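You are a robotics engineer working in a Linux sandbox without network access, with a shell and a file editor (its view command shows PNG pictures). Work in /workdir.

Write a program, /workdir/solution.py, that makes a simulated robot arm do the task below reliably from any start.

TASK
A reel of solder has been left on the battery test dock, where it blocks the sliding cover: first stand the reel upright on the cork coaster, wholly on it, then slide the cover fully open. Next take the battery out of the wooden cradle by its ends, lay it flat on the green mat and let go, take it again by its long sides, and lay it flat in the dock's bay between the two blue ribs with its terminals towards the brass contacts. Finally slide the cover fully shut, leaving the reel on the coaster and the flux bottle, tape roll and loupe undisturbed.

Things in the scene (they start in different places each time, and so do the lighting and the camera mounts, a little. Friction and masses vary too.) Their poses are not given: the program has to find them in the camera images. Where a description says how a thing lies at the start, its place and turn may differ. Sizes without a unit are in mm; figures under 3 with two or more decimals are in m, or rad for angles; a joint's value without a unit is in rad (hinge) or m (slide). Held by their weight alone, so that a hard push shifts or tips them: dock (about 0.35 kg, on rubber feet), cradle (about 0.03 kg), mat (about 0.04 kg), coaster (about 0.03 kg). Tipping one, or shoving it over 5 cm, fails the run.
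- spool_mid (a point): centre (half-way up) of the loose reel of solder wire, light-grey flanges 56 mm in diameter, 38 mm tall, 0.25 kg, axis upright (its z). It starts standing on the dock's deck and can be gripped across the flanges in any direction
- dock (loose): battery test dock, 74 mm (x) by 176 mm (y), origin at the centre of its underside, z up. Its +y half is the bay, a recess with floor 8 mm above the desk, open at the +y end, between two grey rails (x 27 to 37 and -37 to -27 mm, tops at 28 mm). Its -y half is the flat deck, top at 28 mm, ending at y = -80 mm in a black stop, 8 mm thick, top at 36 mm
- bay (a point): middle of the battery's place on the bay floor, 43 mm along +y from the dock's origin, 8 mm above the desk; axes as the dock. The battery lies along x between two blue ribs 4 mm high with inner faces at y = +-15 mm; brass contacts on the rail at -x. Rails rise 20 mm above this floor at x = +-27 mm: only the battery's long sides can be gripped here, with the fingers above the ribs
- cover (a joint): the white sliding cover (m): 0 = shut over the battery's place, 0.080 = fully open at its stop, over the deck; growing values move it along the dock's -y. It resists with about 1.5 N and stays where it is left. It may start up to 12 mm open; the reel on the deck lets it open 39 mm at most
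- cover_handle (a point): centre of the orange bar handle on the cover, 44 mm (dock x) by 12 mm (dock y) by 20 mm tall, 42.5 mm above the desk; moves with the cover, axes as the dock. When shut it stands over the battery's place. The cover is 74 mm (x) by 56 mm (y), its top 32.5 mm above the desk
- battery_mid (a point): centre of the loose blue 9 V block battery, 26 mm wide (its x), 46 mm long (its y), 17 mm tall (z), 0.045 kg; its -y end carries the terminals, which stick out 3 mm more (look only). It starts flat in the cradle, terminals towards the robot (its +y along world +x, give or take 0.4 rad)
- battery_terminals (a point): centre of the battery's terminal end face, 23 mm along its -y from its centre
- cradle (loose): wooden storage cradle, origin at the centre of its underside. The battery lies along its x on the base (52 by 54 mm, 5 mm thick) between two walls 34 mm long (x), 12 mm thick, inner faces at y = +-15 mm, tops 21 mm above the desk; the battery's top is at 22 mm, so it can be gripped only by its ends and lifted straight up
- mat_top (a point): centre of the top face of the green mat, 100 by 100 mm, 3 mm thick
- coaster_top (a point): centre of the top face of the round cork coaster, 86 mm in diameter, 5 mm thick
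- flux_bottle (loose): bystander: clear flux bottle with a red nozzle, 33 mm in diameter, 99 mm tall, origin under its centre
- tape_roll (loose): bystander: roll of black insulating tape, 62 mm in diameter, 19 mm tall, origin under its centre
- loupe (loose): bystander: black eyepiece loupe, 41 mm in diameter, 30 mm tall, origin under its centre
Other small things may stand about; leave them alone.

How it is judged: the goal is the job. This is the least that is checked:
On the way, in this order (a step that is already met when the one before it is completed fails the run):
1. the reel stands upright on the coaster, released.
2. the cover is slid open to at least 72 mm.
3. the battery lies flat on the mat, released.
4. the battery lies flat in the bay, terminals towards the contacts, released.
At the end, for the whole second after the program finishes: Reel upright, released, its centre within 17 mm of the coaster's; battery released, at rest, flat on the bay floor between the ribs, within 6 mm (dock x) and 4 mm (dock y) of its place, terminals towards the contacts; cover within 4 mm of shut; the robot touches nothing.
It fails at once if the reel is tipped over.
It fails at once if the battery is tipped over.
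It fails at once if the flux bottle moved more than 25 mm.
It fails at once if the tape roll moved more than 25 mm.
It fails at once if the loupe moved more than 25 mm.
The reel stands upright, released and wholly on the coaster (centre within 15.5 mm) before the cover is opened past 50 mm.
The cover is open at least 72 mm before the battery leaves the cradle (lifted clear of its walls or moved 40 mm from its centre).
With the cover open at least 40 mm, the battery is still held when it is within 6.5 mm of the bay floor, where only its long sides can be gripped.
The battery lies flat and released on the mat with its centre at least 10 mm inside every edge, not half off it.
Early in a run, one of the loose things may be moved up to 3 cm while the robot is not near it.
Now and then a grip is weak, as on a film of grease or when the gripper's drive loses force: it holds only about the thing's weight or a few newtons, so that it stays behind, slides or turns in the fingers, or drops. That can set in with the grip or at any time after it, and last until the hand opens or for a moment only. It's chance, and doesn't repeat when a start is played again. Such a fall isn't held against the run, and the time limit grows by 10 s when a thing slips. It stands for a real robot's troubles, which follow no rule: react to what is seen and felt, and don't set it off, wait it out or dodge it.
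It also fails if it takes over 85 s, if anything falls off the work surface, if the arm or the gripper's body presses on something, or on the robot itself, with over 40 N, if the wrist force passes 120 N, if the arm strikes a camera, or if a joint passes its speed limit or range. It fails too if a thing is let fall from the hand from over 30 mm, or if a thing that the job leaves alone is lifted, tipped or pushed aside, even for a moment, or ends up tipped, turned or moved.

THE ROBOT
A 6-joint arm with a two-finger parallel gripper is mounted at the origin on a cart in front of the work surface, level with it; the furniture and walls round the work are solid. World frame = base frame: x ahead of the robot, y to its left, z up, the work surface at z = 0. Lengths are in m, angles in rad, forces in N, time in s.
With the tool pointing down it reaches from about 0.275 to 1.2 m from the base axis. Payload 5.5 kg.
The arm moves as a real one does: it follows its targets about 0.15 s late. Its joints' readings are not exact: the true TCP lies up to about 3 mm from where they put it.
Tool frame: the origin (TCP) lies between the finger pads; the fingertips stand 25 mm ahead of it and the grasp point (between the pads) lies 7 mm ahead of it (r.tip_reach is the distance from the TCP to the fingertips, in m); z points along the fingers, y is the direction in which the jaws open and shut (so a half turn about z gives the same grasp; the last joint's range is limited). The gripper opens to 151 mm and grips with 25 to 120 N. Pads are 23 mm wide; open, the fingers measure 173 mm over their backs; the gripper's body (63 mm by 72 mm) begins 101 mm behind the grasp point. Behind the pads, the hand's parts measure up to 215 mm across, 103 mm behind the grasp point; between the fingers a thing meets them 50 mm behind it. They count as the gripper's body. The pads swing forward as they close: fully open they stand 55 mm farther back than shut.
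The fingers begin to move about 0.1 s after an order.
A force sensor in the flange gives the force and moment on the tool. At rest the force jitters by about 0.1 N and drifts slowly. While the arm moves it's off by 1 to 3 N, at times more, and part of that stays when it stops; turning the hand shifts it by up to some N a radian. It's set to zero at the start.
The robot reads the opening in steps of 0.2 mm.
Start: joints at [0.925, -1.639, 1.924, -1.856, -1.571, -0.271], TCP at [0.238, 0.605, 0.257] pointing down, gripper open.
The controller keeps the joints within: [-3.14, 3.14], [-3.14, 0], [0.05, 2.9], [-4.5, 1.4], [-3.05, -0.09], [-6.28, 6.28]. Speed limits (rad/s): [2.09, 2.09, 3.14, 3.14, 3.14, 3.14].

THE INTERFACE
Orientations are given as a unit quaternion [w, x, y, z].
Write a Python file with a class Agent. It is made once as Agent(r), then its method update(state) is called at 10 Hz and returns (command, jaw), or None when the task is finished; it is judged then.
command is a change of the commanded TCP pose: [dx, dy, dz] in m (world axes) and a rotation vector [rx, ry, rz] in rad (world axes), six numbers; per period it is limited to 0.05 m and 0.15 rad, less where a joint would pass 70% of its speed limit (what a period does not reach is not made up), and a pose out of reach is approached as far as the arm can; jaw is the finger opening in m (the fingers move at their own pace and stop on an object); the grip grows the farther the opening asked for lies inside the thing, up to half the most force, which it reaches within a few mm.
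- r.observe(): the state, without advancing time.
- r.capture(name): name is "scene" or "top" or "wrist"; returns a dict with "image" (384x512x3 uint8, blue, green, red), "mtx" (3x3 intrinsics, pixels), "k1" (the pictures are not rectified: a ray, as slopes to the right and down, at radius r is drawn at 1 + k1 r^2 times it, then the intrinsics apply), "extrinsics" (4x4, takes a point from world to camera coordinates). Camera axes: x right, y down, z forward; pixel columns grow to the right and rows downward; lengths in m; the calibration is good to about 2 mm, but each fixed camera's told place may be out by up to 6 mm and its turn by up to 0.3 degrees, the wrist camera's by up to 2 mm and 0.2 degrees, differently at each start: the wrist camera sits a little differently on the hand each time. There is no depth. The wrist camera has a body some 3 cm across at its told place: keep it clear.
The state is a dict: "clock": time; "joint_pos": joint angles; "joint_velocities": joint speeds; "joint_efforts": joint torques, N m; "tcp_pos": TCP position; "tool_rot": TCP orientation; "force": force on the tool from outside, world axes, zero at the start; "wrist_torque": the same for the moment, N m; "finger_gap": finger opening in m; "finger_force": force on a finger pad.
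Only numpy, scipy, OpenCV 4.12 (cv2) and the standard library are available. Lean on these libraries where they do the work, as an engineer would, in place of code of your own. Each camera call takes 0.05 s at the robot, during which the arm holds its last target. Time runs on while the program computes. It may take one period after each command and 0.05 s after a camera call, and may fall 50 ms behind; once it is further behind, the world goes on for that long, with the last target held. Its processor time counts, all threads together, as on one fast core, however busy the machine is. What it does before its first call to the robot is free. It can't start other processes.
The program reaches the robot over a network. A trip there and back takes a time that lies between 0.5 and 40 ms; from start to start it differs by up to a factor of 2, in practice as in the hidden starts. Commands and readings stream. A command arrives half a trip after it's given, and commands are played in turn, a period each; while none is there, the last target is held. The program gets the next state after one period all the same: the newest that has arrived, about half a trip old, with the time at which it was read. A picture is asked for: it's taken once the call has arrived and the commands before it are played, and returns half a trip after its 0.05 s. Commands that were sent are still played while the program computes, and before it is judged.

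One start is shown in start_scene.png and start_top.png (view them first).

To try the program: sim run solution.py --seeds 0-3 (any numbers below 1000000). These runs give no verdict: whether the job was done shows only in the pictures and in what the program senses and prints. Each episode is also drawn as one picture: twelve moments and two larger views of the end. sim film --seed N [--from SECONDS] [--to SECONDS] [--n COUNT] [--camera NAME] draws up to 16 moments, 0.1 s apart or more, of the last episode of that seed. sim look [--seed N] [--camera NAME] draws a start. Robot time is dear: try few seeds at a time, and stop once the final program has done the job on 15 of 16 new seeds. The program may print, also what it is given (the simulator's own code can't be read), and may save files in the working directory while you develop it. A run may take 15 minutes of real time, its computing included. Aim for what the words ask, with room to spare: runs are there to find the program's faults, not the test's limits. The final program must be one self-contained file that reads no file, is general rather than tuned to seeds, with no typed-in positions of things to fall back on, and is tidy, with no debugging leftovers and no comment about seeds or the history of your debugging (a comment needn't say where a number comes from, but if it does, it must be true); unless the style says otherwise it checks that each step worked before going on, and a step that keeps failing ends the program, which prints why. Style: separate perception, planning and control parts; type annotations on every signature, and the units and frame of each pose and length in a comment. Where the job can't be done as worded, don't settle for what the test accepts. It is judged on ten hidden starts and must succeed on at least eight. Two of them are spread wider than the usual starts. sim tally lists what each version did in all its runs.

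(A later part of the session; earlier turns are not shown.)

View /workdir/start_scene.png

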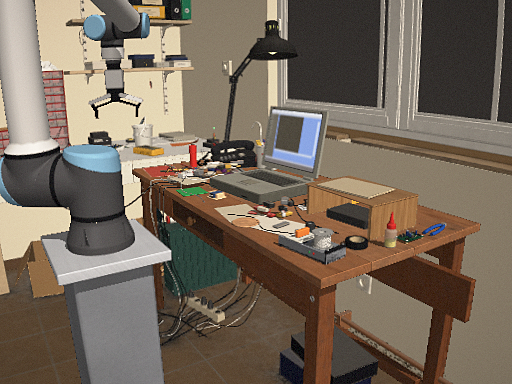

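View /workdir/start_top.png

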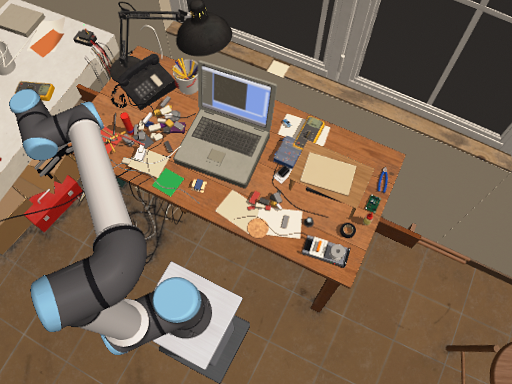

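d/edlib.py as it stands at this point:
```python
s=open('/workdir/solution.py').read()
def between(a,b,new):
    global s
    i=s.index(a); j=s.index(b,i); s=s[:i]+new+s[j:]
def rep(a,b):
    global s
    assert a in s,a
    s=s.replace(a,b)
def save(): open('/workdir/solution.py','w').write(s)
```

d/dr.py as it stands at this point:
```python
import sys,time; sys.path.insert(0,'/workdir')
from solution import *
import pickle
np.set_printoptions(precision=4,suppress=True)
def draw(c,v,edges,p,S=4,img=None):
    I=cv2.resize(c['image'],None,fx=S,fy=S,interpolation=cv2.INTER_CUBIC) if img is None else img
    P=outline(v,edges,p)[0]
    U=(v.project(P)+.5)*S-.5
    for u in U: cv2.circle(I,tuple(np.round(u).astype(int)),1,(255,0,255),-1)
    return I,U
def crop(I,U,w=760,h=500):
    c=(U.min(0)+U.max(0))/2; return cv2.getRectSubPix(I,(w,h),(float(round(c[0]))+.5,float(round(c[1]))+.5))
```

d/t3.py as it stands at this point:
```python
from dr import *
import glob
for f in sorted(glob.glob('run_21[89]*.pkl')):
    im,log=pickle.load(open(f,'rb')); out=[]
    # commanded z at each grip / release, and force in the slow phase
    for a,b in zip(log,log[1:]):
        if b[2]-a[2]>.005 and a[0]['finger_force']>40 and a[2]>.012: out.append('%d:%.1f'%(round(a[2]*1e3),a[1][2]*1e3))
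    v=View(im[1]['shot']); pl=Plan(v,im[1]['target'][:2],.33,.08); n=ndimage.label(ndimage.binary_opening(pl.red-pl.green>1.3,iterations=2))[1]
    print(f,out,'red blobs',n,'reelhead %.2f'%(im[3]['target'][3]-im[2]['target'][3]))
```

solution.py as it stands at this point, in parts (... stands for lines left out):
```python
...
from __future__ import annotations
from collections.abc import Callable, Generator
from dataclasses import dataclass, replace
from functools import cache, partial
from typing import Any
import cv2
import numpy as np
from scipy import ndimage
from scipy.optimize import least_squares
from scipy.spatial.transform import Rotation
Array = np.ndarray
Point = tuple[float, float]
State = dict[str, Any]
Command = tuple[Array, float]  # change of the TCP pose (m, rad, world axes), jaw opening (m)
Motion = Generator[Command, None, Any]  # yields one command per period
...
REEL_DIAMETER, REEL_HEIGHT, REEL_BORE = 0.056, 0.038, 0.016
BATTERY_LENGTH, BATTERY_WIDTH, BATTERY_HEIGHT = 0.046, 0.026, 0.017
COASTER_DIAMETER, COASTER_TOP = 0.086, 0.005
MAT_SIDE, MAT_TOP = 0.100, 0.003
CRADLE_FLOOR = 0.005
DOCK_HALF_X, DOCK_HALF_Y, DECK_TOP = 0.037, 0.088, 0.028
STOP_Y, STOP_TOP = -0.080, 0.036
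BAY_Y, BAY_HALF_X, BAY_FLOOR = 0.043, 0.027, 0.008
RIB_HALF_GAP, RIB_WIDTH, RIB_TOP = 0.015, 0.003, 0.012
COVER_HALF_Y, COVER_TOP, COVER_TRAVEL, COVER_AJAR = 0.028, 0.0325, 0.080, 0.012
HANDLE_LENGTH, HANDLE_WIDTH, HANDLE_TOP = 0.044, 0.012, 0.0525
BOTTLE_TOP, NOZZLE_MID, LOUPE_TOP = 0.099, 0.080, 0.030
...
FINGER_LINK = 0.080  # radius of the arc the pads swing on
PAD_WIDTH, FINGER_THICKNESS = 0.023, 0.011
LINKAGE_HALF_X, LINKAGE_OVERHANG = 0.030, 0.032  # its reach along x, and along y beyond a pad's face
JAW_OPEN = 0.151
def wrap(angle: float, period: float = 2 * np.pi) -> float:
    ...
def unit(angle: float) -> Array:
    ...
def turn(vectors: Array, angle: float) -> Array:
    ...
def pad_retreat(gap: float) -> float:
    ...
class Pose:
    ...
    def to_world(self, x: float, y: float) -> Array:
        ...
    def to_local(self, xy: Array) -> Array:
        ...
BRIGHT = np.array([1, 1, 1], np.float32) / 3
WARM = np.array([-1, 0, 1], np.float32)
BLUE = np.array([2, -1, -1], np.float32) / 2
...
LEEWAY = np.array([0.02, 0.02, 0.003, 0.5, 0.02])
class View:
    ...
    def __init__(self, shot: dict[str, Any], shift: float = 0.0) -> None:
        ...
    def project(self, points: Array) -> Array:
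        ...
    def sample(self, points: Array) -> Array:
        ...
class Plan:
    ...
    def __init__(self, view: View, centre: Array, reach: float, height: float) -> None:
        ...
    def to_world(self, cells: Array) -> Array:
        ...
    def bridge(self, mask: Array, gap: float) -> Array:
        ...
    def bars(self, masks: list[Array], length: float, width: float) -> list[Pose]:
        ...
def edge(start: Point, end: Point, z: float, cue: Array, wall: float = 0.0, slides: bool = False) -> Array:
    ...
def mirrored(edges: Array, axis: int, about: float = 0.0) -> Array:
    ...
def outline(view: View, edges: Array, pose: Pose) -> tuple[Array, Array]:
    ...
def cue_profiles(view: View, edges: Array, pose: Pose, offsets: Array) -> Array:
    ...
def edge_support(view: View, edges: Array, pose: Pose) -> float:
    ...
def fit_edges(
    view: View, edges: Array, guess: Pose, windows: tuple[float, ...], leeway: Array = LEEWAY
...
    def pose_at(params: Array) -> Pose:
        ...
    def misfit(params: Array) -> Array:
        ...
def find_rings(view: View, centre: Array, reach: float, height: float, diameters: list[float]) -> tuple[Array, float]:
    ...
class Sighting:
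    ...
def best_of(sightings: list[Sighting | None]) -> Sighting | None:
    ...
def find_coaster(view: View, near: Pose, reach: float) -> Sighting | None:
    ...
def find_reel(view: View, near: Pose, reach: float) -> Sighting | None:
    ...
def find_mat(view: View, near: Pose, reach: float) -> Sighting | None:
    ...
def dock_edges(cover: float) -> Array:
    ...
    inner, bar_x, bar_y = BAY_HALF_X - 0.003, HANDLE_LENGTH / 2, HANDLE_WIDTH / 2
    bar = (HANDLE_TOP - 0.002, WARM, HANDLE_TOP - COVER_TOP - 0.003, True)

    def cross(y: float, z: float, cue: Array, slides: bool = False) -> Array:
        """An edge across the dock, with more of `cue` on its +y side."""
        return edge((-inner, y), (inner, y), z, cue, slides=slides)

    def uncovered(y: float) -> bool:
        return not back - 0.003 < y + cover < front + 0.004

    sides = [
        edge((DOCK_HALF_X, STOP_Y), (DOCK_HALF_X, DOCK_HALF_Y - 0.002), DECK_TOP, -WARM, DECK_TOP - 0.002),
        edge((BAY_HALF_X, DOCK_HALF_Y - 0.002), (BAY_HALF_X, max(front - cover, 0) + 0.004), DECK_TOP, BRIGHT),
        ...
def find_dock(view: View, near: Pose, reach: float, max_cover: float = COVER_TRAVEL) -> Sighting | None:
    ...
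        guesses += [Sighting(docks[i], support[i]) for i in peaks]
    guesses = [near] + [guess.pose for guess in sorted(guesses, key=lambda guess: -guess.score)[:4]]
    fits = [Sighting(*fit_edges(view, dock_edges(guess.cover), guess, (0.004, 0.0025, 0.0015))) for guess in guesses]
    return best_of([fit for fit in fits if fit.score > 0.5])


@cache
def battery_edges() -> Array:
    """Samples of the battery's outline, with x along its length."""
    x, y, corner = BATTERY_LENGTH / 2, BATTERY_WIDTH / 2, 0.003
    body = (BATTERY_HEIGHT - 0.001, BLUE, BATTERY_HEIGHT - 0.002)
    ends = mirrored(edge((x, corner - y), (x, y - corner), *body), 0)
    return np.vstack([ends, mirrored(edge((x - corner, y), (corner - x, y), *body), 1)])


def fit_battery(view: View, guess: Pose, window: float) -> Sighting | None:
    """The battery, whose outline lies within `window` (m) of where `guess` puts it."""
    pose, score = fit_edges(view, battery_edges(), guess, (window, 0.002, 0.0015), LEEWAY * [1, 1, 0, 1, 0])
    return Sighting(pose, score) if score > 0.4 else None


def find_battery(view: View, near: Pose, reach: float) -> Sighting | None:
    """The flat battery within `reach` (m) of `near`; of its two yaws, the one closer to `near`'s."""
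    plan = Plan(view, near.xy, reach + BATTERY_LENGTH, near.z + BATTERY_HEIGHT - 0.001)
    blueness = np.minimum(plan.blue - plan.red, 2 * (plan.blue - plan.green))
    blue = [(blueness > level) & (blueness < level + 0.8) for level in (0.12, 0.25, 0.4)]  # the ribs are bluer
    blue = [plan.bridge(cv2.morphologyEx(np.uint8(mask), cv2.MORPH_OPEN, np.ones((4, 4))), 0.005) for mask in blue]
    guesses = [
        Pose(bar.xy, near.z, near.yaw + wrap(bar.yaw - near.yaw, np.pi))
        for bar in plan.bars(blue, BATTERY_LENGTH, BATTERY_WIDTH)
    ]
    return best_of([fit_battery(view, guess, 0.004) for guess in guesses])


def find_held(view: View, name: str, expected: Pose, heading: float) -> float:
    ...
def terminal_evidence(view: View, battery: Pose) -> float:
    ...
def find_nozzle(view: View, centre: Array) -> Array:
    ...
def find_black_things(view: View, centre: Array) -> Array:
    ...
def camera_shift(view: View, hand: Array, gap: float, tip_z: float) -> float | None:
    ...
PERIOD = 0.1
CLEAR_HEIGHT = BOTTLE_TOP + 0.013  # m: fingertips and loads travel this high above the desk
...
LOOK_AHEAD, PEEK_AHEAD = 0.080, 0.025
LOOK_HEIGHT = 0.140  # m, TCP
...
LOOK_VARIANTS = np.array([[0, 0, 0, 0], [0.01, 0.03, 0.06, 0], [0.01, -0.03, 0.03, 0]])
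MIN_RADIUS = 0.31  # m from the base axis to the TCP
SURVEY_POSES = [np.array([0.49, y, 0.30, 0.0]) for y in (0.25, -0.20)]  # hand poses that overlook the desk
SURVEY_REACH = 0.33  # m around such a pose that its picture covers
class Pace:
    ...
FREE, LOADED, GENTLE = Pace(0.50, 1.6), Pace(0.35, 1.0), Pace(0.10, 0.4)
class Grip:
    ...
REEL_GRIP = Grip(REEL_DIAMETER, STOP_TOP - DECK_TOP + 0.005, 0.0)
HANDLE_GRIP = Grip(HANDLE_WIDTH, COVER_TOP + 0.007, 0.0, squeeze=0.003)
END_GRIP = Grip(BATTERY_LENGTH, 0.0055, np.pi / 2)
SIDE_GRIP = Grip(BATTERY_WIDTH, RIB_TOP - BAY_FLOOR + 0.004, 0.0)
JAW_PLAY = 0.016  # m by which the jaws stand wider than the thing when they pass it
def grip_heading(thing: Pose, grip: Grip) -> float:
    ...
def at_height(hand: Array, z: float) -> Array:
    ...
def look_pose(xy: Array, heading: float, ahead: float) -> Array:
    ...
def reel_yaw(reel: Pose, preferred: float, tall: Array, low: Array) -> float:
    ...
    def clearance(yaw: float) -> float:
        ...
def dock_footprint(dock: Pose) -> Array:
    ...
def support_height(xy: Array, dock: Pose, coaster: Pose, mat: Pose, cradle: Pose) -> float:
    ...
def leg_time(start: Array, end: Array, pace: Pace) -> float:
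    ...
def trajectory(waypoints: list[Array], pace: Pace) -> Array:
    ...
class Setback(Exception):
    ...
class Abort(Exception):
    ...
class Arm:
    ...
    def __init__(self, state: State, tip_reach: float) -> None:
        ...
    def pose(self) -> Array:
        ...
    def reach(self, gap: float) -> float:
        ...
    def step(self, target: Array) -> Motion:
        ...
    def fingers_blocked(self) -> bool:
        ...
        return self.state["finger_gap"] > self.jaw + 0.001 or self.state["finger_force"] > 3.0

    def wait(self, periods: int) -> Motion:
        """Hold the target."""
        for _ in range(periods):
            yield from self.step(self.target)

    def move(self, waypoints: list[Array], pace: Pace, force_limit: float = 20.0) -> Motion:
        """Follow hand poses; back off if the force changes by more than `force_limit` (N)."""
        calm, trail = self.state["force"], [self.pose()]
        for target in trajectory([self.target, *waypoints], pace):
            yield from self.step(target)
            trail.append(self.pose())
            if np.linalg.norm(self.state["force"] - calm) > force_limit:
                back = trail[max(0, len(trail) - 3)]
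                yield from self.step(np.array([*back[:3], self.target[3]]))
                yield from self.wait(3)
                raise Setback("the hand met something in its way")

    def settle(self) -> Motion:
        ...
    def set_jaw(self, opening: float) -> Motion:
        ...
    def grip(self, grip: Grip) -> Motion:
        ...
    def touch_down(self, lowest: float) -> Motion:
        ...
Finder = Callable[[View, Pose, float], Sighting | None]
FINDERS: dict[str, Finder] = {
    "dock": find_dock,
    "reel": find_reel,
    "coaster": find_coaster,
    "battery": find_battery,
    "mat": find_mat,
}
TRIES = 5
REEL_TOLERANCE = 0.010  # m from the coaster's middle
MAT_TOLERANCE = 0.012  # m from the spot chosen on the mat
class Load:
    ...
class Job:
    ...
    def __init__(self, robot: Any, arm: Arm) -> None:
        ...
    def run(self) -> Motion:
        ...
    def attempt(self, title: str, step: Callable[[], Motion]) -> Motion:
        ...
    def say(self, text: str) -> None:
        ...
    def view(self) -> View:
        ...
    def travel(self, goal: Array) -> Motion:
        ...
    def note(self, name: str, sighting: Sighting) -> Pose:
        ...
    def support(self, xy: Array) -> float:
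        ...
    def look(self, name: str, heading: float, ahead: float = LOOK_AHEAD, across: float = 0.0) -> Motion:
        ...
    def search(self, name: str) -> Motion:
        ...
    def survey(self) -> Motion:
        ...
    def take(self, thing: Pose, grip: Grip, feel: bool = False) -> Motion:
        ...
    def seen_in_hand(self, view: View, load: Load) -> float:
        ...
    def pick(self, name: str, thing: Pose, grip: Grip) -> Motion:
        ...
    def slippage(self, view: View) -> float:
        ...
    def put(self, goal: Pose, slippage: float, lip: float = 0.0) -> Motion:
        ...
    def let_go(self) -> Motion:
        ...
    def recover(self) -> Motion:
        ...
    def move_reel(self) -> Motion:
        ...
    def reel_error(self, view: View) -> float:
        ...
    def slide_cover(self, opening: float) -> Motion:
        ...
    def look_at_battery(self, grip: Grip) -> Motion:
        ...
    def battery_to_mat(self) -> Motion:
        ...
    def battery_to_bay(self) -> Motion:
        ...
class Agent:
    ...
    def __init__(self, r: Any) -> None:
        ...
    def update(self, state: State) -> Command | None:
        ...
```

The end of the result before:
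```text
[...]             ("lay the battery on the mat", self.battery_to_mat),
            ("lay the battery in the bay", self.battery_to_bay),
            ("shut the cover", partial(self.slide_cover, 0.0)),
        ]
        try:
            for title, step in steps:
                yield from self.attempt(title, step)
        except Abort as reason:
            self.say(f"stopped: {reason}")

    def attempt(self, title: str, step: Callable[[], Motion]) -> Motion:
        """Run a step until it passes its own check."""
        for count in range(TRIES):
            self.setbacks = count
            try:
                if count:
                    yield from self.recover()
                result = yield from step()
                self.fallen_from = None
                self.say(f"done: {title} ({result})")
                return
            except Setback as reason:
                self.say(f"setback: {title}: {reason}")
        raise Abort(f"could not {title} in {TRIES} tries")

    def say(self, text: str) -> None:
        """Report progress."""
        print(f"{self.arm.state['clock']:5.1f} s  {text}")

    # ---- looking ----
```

```bash
cd /workdir/d; python3 - <<'E'
import pickle,glob,numpy as np
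for f in sorted(glob.glob('run_21[89]*.pkl')):
    im,log=pickle.load(open(f,'rb')); F=np.array([l[0]['force'] for l in log]); T=np.array([l[0]['clock'] for l in log]); out=[]
    for m in im:
        if m['target'][2]<.1:
            i=np.searchsorted(T,m['st']['clock']); out.append(round(float(np.linalg.norm(F[i:i+25]-F[i],axis=1).max()),1))
    print(f,out)
E
cd ..; sed -i 's/force_limit: float = 20.0/force_limit: float = 35.0/' solution.py; sed -i 's/    def uncovered(y: float) -> bool:/&\n        """Whether the cover leaves an edge at `y` (m) in sight."""/' solution.py; time sim run solution.py --seeds 1000-1007
```

```text
run_218033.pkl [12.9, 17.5, 18.0]
run_218034.pkl [12.4, 15.2, 14.5]
run_218036.pkl [11.3, 15.0, 15.6]
run_218040.pkl [12.1]
run_218466.pkl [11.6, 15.2, 15.2]
run_218502.pkl [12.5, 12.3, 17.1, 7.0, 15.3]
run_218517.pkl [12.6, 19.8, 16.6, 16.5]
run_218529.pkl [11.6, 13.6, 15.5]
run_218623.pkl [13.4, 15.5, 17.0, 17.0]
run_218646.pkl [11.3, 13.1, 14.9, 14.5]
run_218840.pkl [12.2]
run_218933.pkl [13.9, 13.0, 13.5, 16.2, 15.0]
run_218947.pkl [12.5, 14.3, 13.7, 14.5, 15.3, 16.9]
run_219148.pkl [13.8]
run_219221.pkl [11.6, 12.8, 15.8, 13.9]
run_219242.pkl [12.8, 16.3, 17.0, 16.8]
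run_219396.pkl [11.5, 15.9, 9.2]
seed 1000: ran (57.38 s, 2.49 s of it while the program computed)
  peaks (forces smoothed over 0.04 s; joint_speed as a share of its limit): {'wrist_N': 19.23, 'joint_speed': 0.48}
  printed:
      5.4 s  done: find the things (camera offset +1.0 mm)
      9.7 s  setback: stand the reel on the coaster: it slipped out of the fingers
     20.4 s  done: stand the reel on the coaster (0.2 mm off centre)
     26.8 s  done: open the cover (79.9 mm open)
     39.6 s  done: lay the battery on the mat (0.7 mm from the spot aimed at)
     50.1 s  done: lay the battery in the bay (-0.1 mm along, -0.1 mm across)
     56.0 s  done: shut the cover (0.2 mm open)
seed 1001: ran (52.06 s, 2.63 s of it while the program computed)
  peaks (forces smoothed over 0.04 s; joint_speed as a share of its limit): {'wrist_N': 18.33, 'joint_speed': 0.48}
  printed:
      5.5 s  done: find the things (camera offset -0.2 mm)
     16.1 s  done: stand the reel on the coaster (0.2 mm off centre)
     22.7 s  done: open the cover (79.9 mm open)
     34.2 s  done: lay the battery on the mat (2.2 mm from the spot aimed at)
     44.8 s  done: lay the battery in the bay (+0.1 mm along, -0.3 mm across)
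     50.6 s  done: shut the cover (0.5 mm open)
seed 1002: ran (51.84 s, 2.8 s of it while the program computed)
  peaks (forces smoothed over 0.04 s; joint_speed as a share of its limit): {'wrist_N': 21.48, 'joint_speed': 0.55}
  printed:
      5.6 s  done: find the things (camera offset +1.1 mm)
     16.0 s  done: stand the reel on the coaster (0.3 mm off centre)
     22.4 s  done: open the cover (80.2 mm open)
     34.3 s  done: lay the battery on the mat (0.9 mm from the spot aimed at)
     44.5 s  done: lay the battery in the bay (+0.1 mm along, -0.1 mm across)
     50.4 s  done: shut the cover (0.2 mm open)
seed 1003: ran (53.71 s, 2.19 s of it while the program computed)
  peaks (forces smoothed over 0.04 s; joint_speed as a share of its limit): {'wrist_N': 19.98, 'joint_speed': 0.48}
  printed:
      5.3 s  done: find the things (camera offset +0.9 mm)
     16.2 s  done: stand the reel on the coaster (0.1 mm off centre)
     22.9 s  done: open the cover (79.7 mm open)
     35.1 s  done: lay the battery on the mat (2.1 mm from the spot aimed at)
     46.5 s  done: lay the battery in the bay (-0.4 mm along, -0.1 mm across)
     52.3 s  done: shut the cover (-0.1 mm open)
seed 1004: ran (51.37 s, 0.67 s of it while the program computed)
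  peaks (forces smoothed over 0.04 s; joint_speed as a share of its limit): {'wrist_N': 19.53, 'joint_speed': 0.57}
  printed:
      3.5 s  done: find the things (camera offset +0.9 mm)
     14.8 s  done: stand the reel on the coaster (4.3 mm off centre)
     21.2 s  done: open the cover (80.3 mm open)
     33.7 s  done: lay the battery on the mat (2.3 mm from the spot aimed at)
     44.1 s  done: lay the battery in the bay (+0.4 mm along, -0.6 mm across)
     50.0 s  done: shut the cover (0.8 mm open)
seed 1005: ran (49.85 s, 1.4 s of it while the program computed)
  peaks (forces smoothed over 0.04 s; joint_speed as a share of its limit): {'wrist_N': 38.21, 'joint_speed': 0.51}
  printed:
      4.1 s  done: find the things (camera offset +0.8 mm)
     13.9 s  done: stand the reel on the coaster (0.7 mm off centre)
     20.2 s  done: open the cover (80.1 mm open)
     32.7 s  done: lay the battery on the mat (2.3 mm from the spot aimed at)
     42.5 s  done: lay the battery in the bay (+0.4 mm along, -0.1 mm across)
     48.4 s  done: shut the cover (0.3 mm open)
seed 1006: ran (54.44 s, 0.93 s of it while the program computed)
  peaks (forces smoothed over 0.04 s; joint_speed as a share of its limit): {'wrist_N': 15.95, 'joint_speed': 0.54}
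  printed:
      3.6 s  setback: find the things: the battery cannot be seen
      7.6 s  done: find the things (camera offset +1.7 mm)
     18.7 s  done: stand the reel on the coaster (0.5 mm off centre)
     25.4 s  done: open the cover (80.2 mm open)
     37.0 s  done: lay the battery on the mat (2.1 mm from the spot aimed at)
     47.3 s  done: lay the battery in the bay (-0.4 mm along, -0.1 mm across)
     53.0 s  done: shut the cover (-0.0 mm open)
seed 1007: ran (55.57 s, 2.19 s of it while the program computed)
  peaks (forces smoothed over 0.04 s; joint_speed as a share of its limit): {'wrist_N': 19.31, 'joint_speed': 0.56}
  printed:
      5.3 s  done: find the things (camera offset +1.8 mm)
     15.8 s  done: stand the reel on the coaster (0.2 mm off centre)
     22.2 s  done: open the cover (79.8 mm open)
     27.3 s  setback: lay the battery on the mat: it slipped out of the fingers
     38.2 s  done: lay the battery on the mat (1.6 mm from the spot aimed at)
     48.5 s  done: lay the battery in the bay (-0.0 mm along, -0.0 mm across)
     54.2 s  done: shut the cover (0.2 mm open)
seed 1000 drawn, picture: /workdir/pics/film_32_1000.png
seed 1001 drawn, picture: /workdir/pics/film_32_1001.png
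seed 1002 drawn, picture: /workdir/pics/film_32_1002.png
seed 1003 drawn, picture: /workdir/pics/film_32_1003.png
seed 1004 drawn, picture: /workdir/pics/film_32_1004.png
seed 1005 drawn, picture: /workdir/pics/film_32_1005.png
seed 1006 drawn, picture: /workdir/pics/film_32_1006.png
seed 1007 drawn, picture: /workdir/pics/film_32_1007.png
8 run

real	4m17.092s
user	0m0.038s
sys	0m0.004s
```

```bash
cd /workdir; sim film --seed 1006 --from 1.8 --to 5.6 --n 2 --camera wrist; sim film --seed 1004 --from 7.5 --to 14.8 --n 12 --camera wrist; sim film --seed 1005 --from 6 --to 48 --n 16 --camera wrist; sim tally | tail -2
```

```text
picture: /workdir/pics/part_0_1006.png
picture: /workdir/pics/part_1_1004.png
picture: /workdir/pics/part_2_1005.png
version 13, dev.py: 3 runs, on seeds 301-303; peak wrist force 24 N, highest fall 0 mm, largest shift of a thing to be left alone 0 mm
version 14, solution.py as it stands: 8 runs, on seeds 1000-1007; peak wrist force 38 N, highest fall 0 mm, largest shift of a thing to be left alone 0 mm
```

View /workdir/pics/part_0_1006.png

View /workdir/pics/part_1_1004.png

View /workdir/pics/part_2_1005.png

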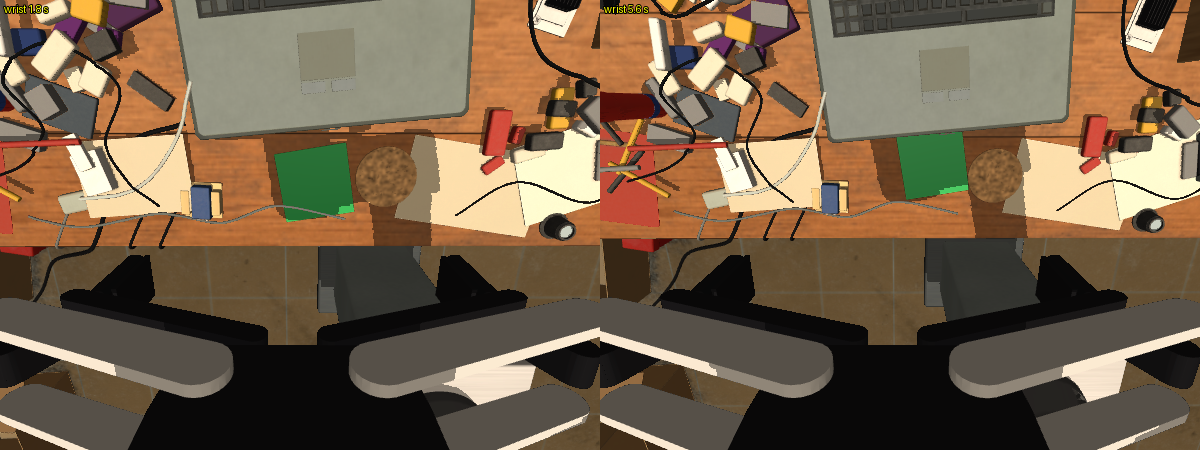

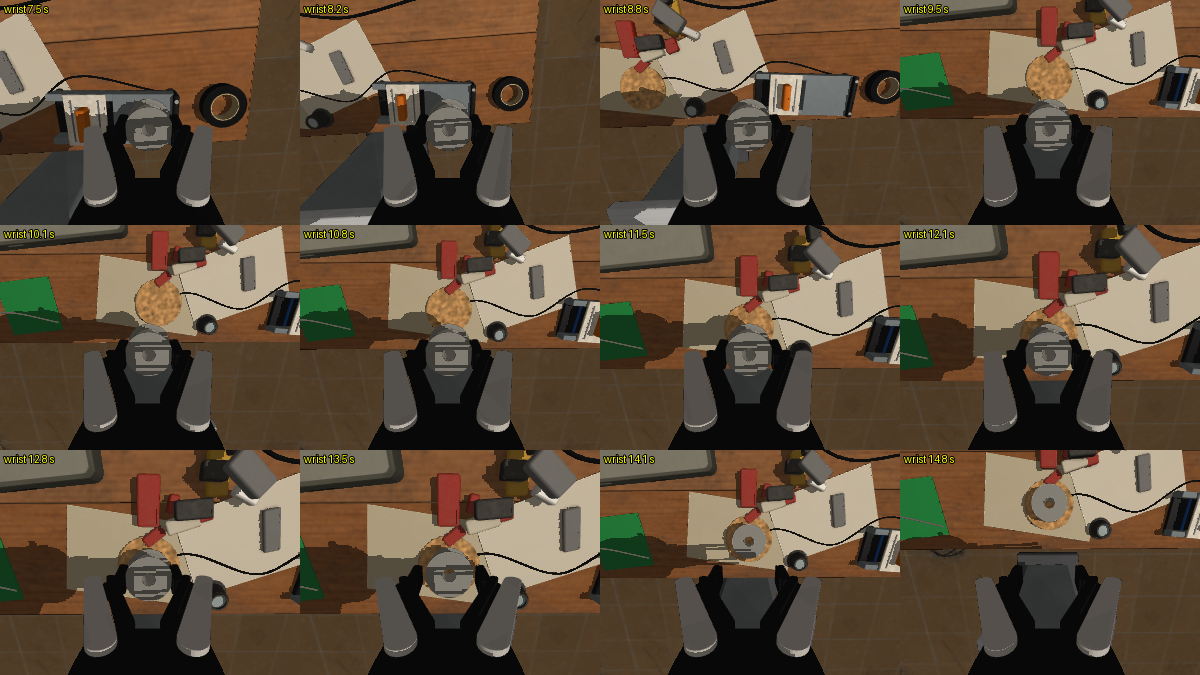

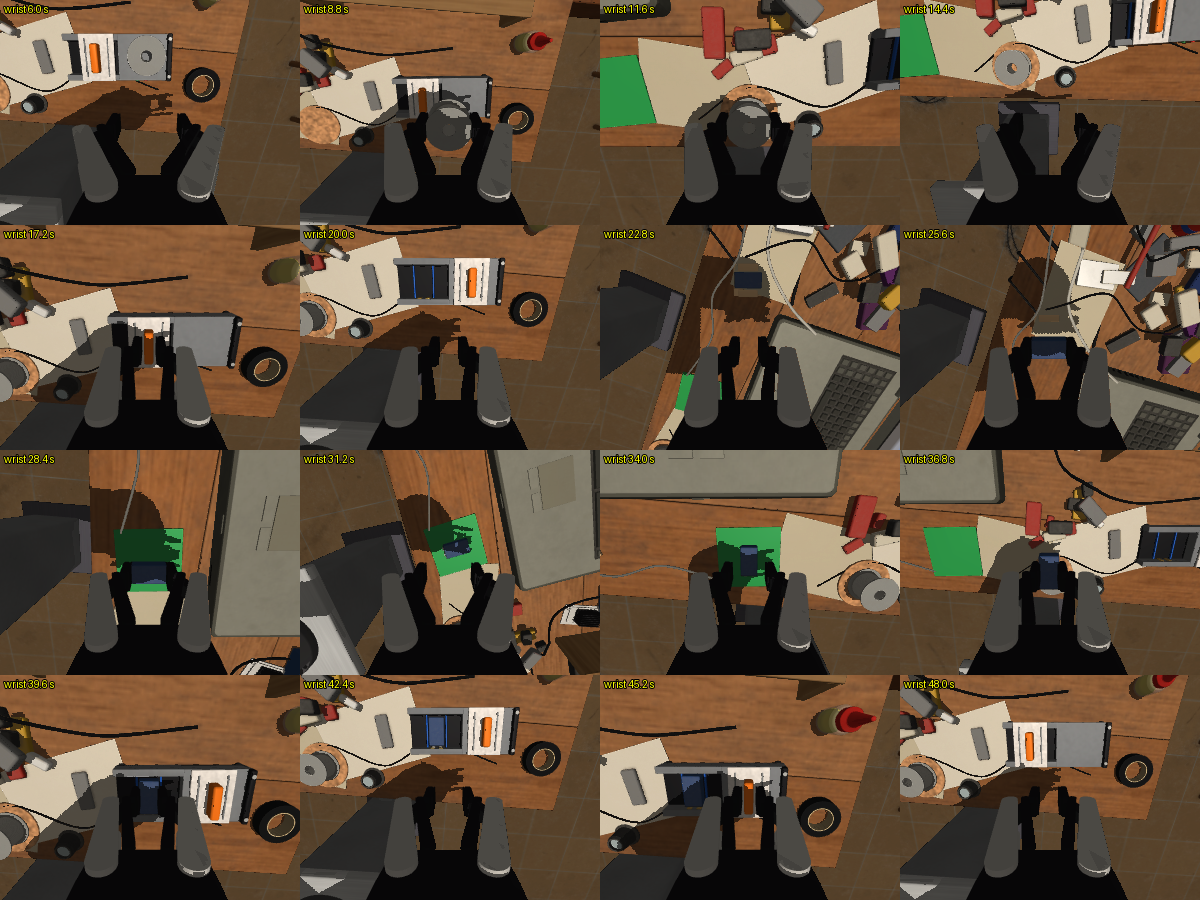

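```bash
cd /workdir/d; cat > ed9.py <<'E'
from edlib import *
between("@cache\ndef battery_edges","def find_battery",'''@cache
def battery_edges(cradled: bool = False) -> Array:
    """Samples of the battery's outline, with x along its length; the cradle hides its long sides."""
    x, y, corner = BATTERY_LENGTH / 2, BATTERY_WIDTH / 2, 0.003
    top, wall = BATTERY_HEIGHT - 0.001, BATTERY_HEIGHT - 0.002
    end = edge((x, corner - y), (x, y - corner), top, BLUE, wall)
    side = edge((x - corner, y), (corner - x, y), top, BLUE, 0.003 if cradled else wall)
    return np.vstack([mirrored(end, 0), mirrored(side, 1)])


def fit_battery(view: View, guess: Pose, window: float) -> Sighting | None:
    """The battery, whose outline lies within `window` (m) of where `guess` puts it."""
    edges = battery_edges(cradled=guess.z == CRADLE_FLOOR)
    pose, score = fit_edges(view, edges, guess, (window, 0.002, 0.0015), LEEWAY * [1, 1, 0, 1, 0])
    return Sighting(pose, score) if score > 0.4 else None


''')
save()
E
cat > t4.py <<'E'
from dr import *
import glob
cv2.setNumThreads(1)
out=[]
for f in sorted(glob.glob('run_21[789]*.pkl')):
    im,log=pickle.load(open(f,'rb'))
    for m in im[:2]:
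        r=find_battery(View(m['shot']),Pose(m['target'][:2],CRADLE_FLOOR),.33)
        if r: out.append('%.2f@%.3f'%(r.score,r.pose.xy[1]))
    out.append('|')
print(*out)
# film frame of the missed survey, with the calibration of another start at the same hand pose
c=dict(pickle.load(open('run_219396.pkl','rb'))[0][0]['shot']); c['image']=cv2.resize(cv2.imread('../pics/part_0_1006.png')[:,:600],(512,384),interpolation=cv2.INTER_AREA)
v=View(c); print(find_battery(v,Pose(np.array([.49,.25]),CRADLE_FLOOR),.33))
E
OMP_NUM_THREADS=1 python3 t4.py; python3 ed9.py; OMP_NUM_THREADS=1 python3 t4.py
```

```text
1.00@0.134 0.64@0.136 | 0.67@0.175 | 1.00@0.134 0.67@0.136 | 0.97@0.295 | 0.67@0.175 | 0.43@0.414 | 0.95@0.343 | 0.95@0.230 | 0.98@0.204 | 1.00@0.179 | 0.95@0.343 | 0.98@0.291 | 0.98@0.157 0.71@0.156 | 0.97@0.123 0.67@0.123 | 0.69@0.382 | 0.95@0.330 | 0.95@0.165 | 0.52@0.428 | 0.97@0.123 0.67@0.123 | 0.97@0.204 |
Sighting(pose=Pose(xy=array([0.4581, 0.377 ]), z=np.float64(0.005), yaw=np.float64(0.056139745726616674), cover=np.float64(0.0)), score=0.41379310344827586)
1.00@0.134 0.95@0.136 | 0.95@0.175 | 1.00@0.134 0.95@0.136 | 0.98@0.295 | 0.95@0.175 | 0.69@0.414 | 0.91@0.342 | 0.95@0.231 | 0.98@0.204 | 1.00@0.179 | 0.91@0.342 | 0.97@0.290 | 1.00@0.157 0.95@0.156 | 0.67@0.124 0.76@0.124 | 1.00@0.381 | 0.88@0.329 | 0.97@0.166 | 0.74@0.428 | 0.67@0.124 0.76@0.124 | 0.97@0.204 |
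Sighting(pose=Pose(xy=array([0.4578, 0.376 ]), z=np.float64(0.005), yaw=np.float64(-0.010509682407238229), cover=np.float64(0.0)), score=0.603448275862069)
```

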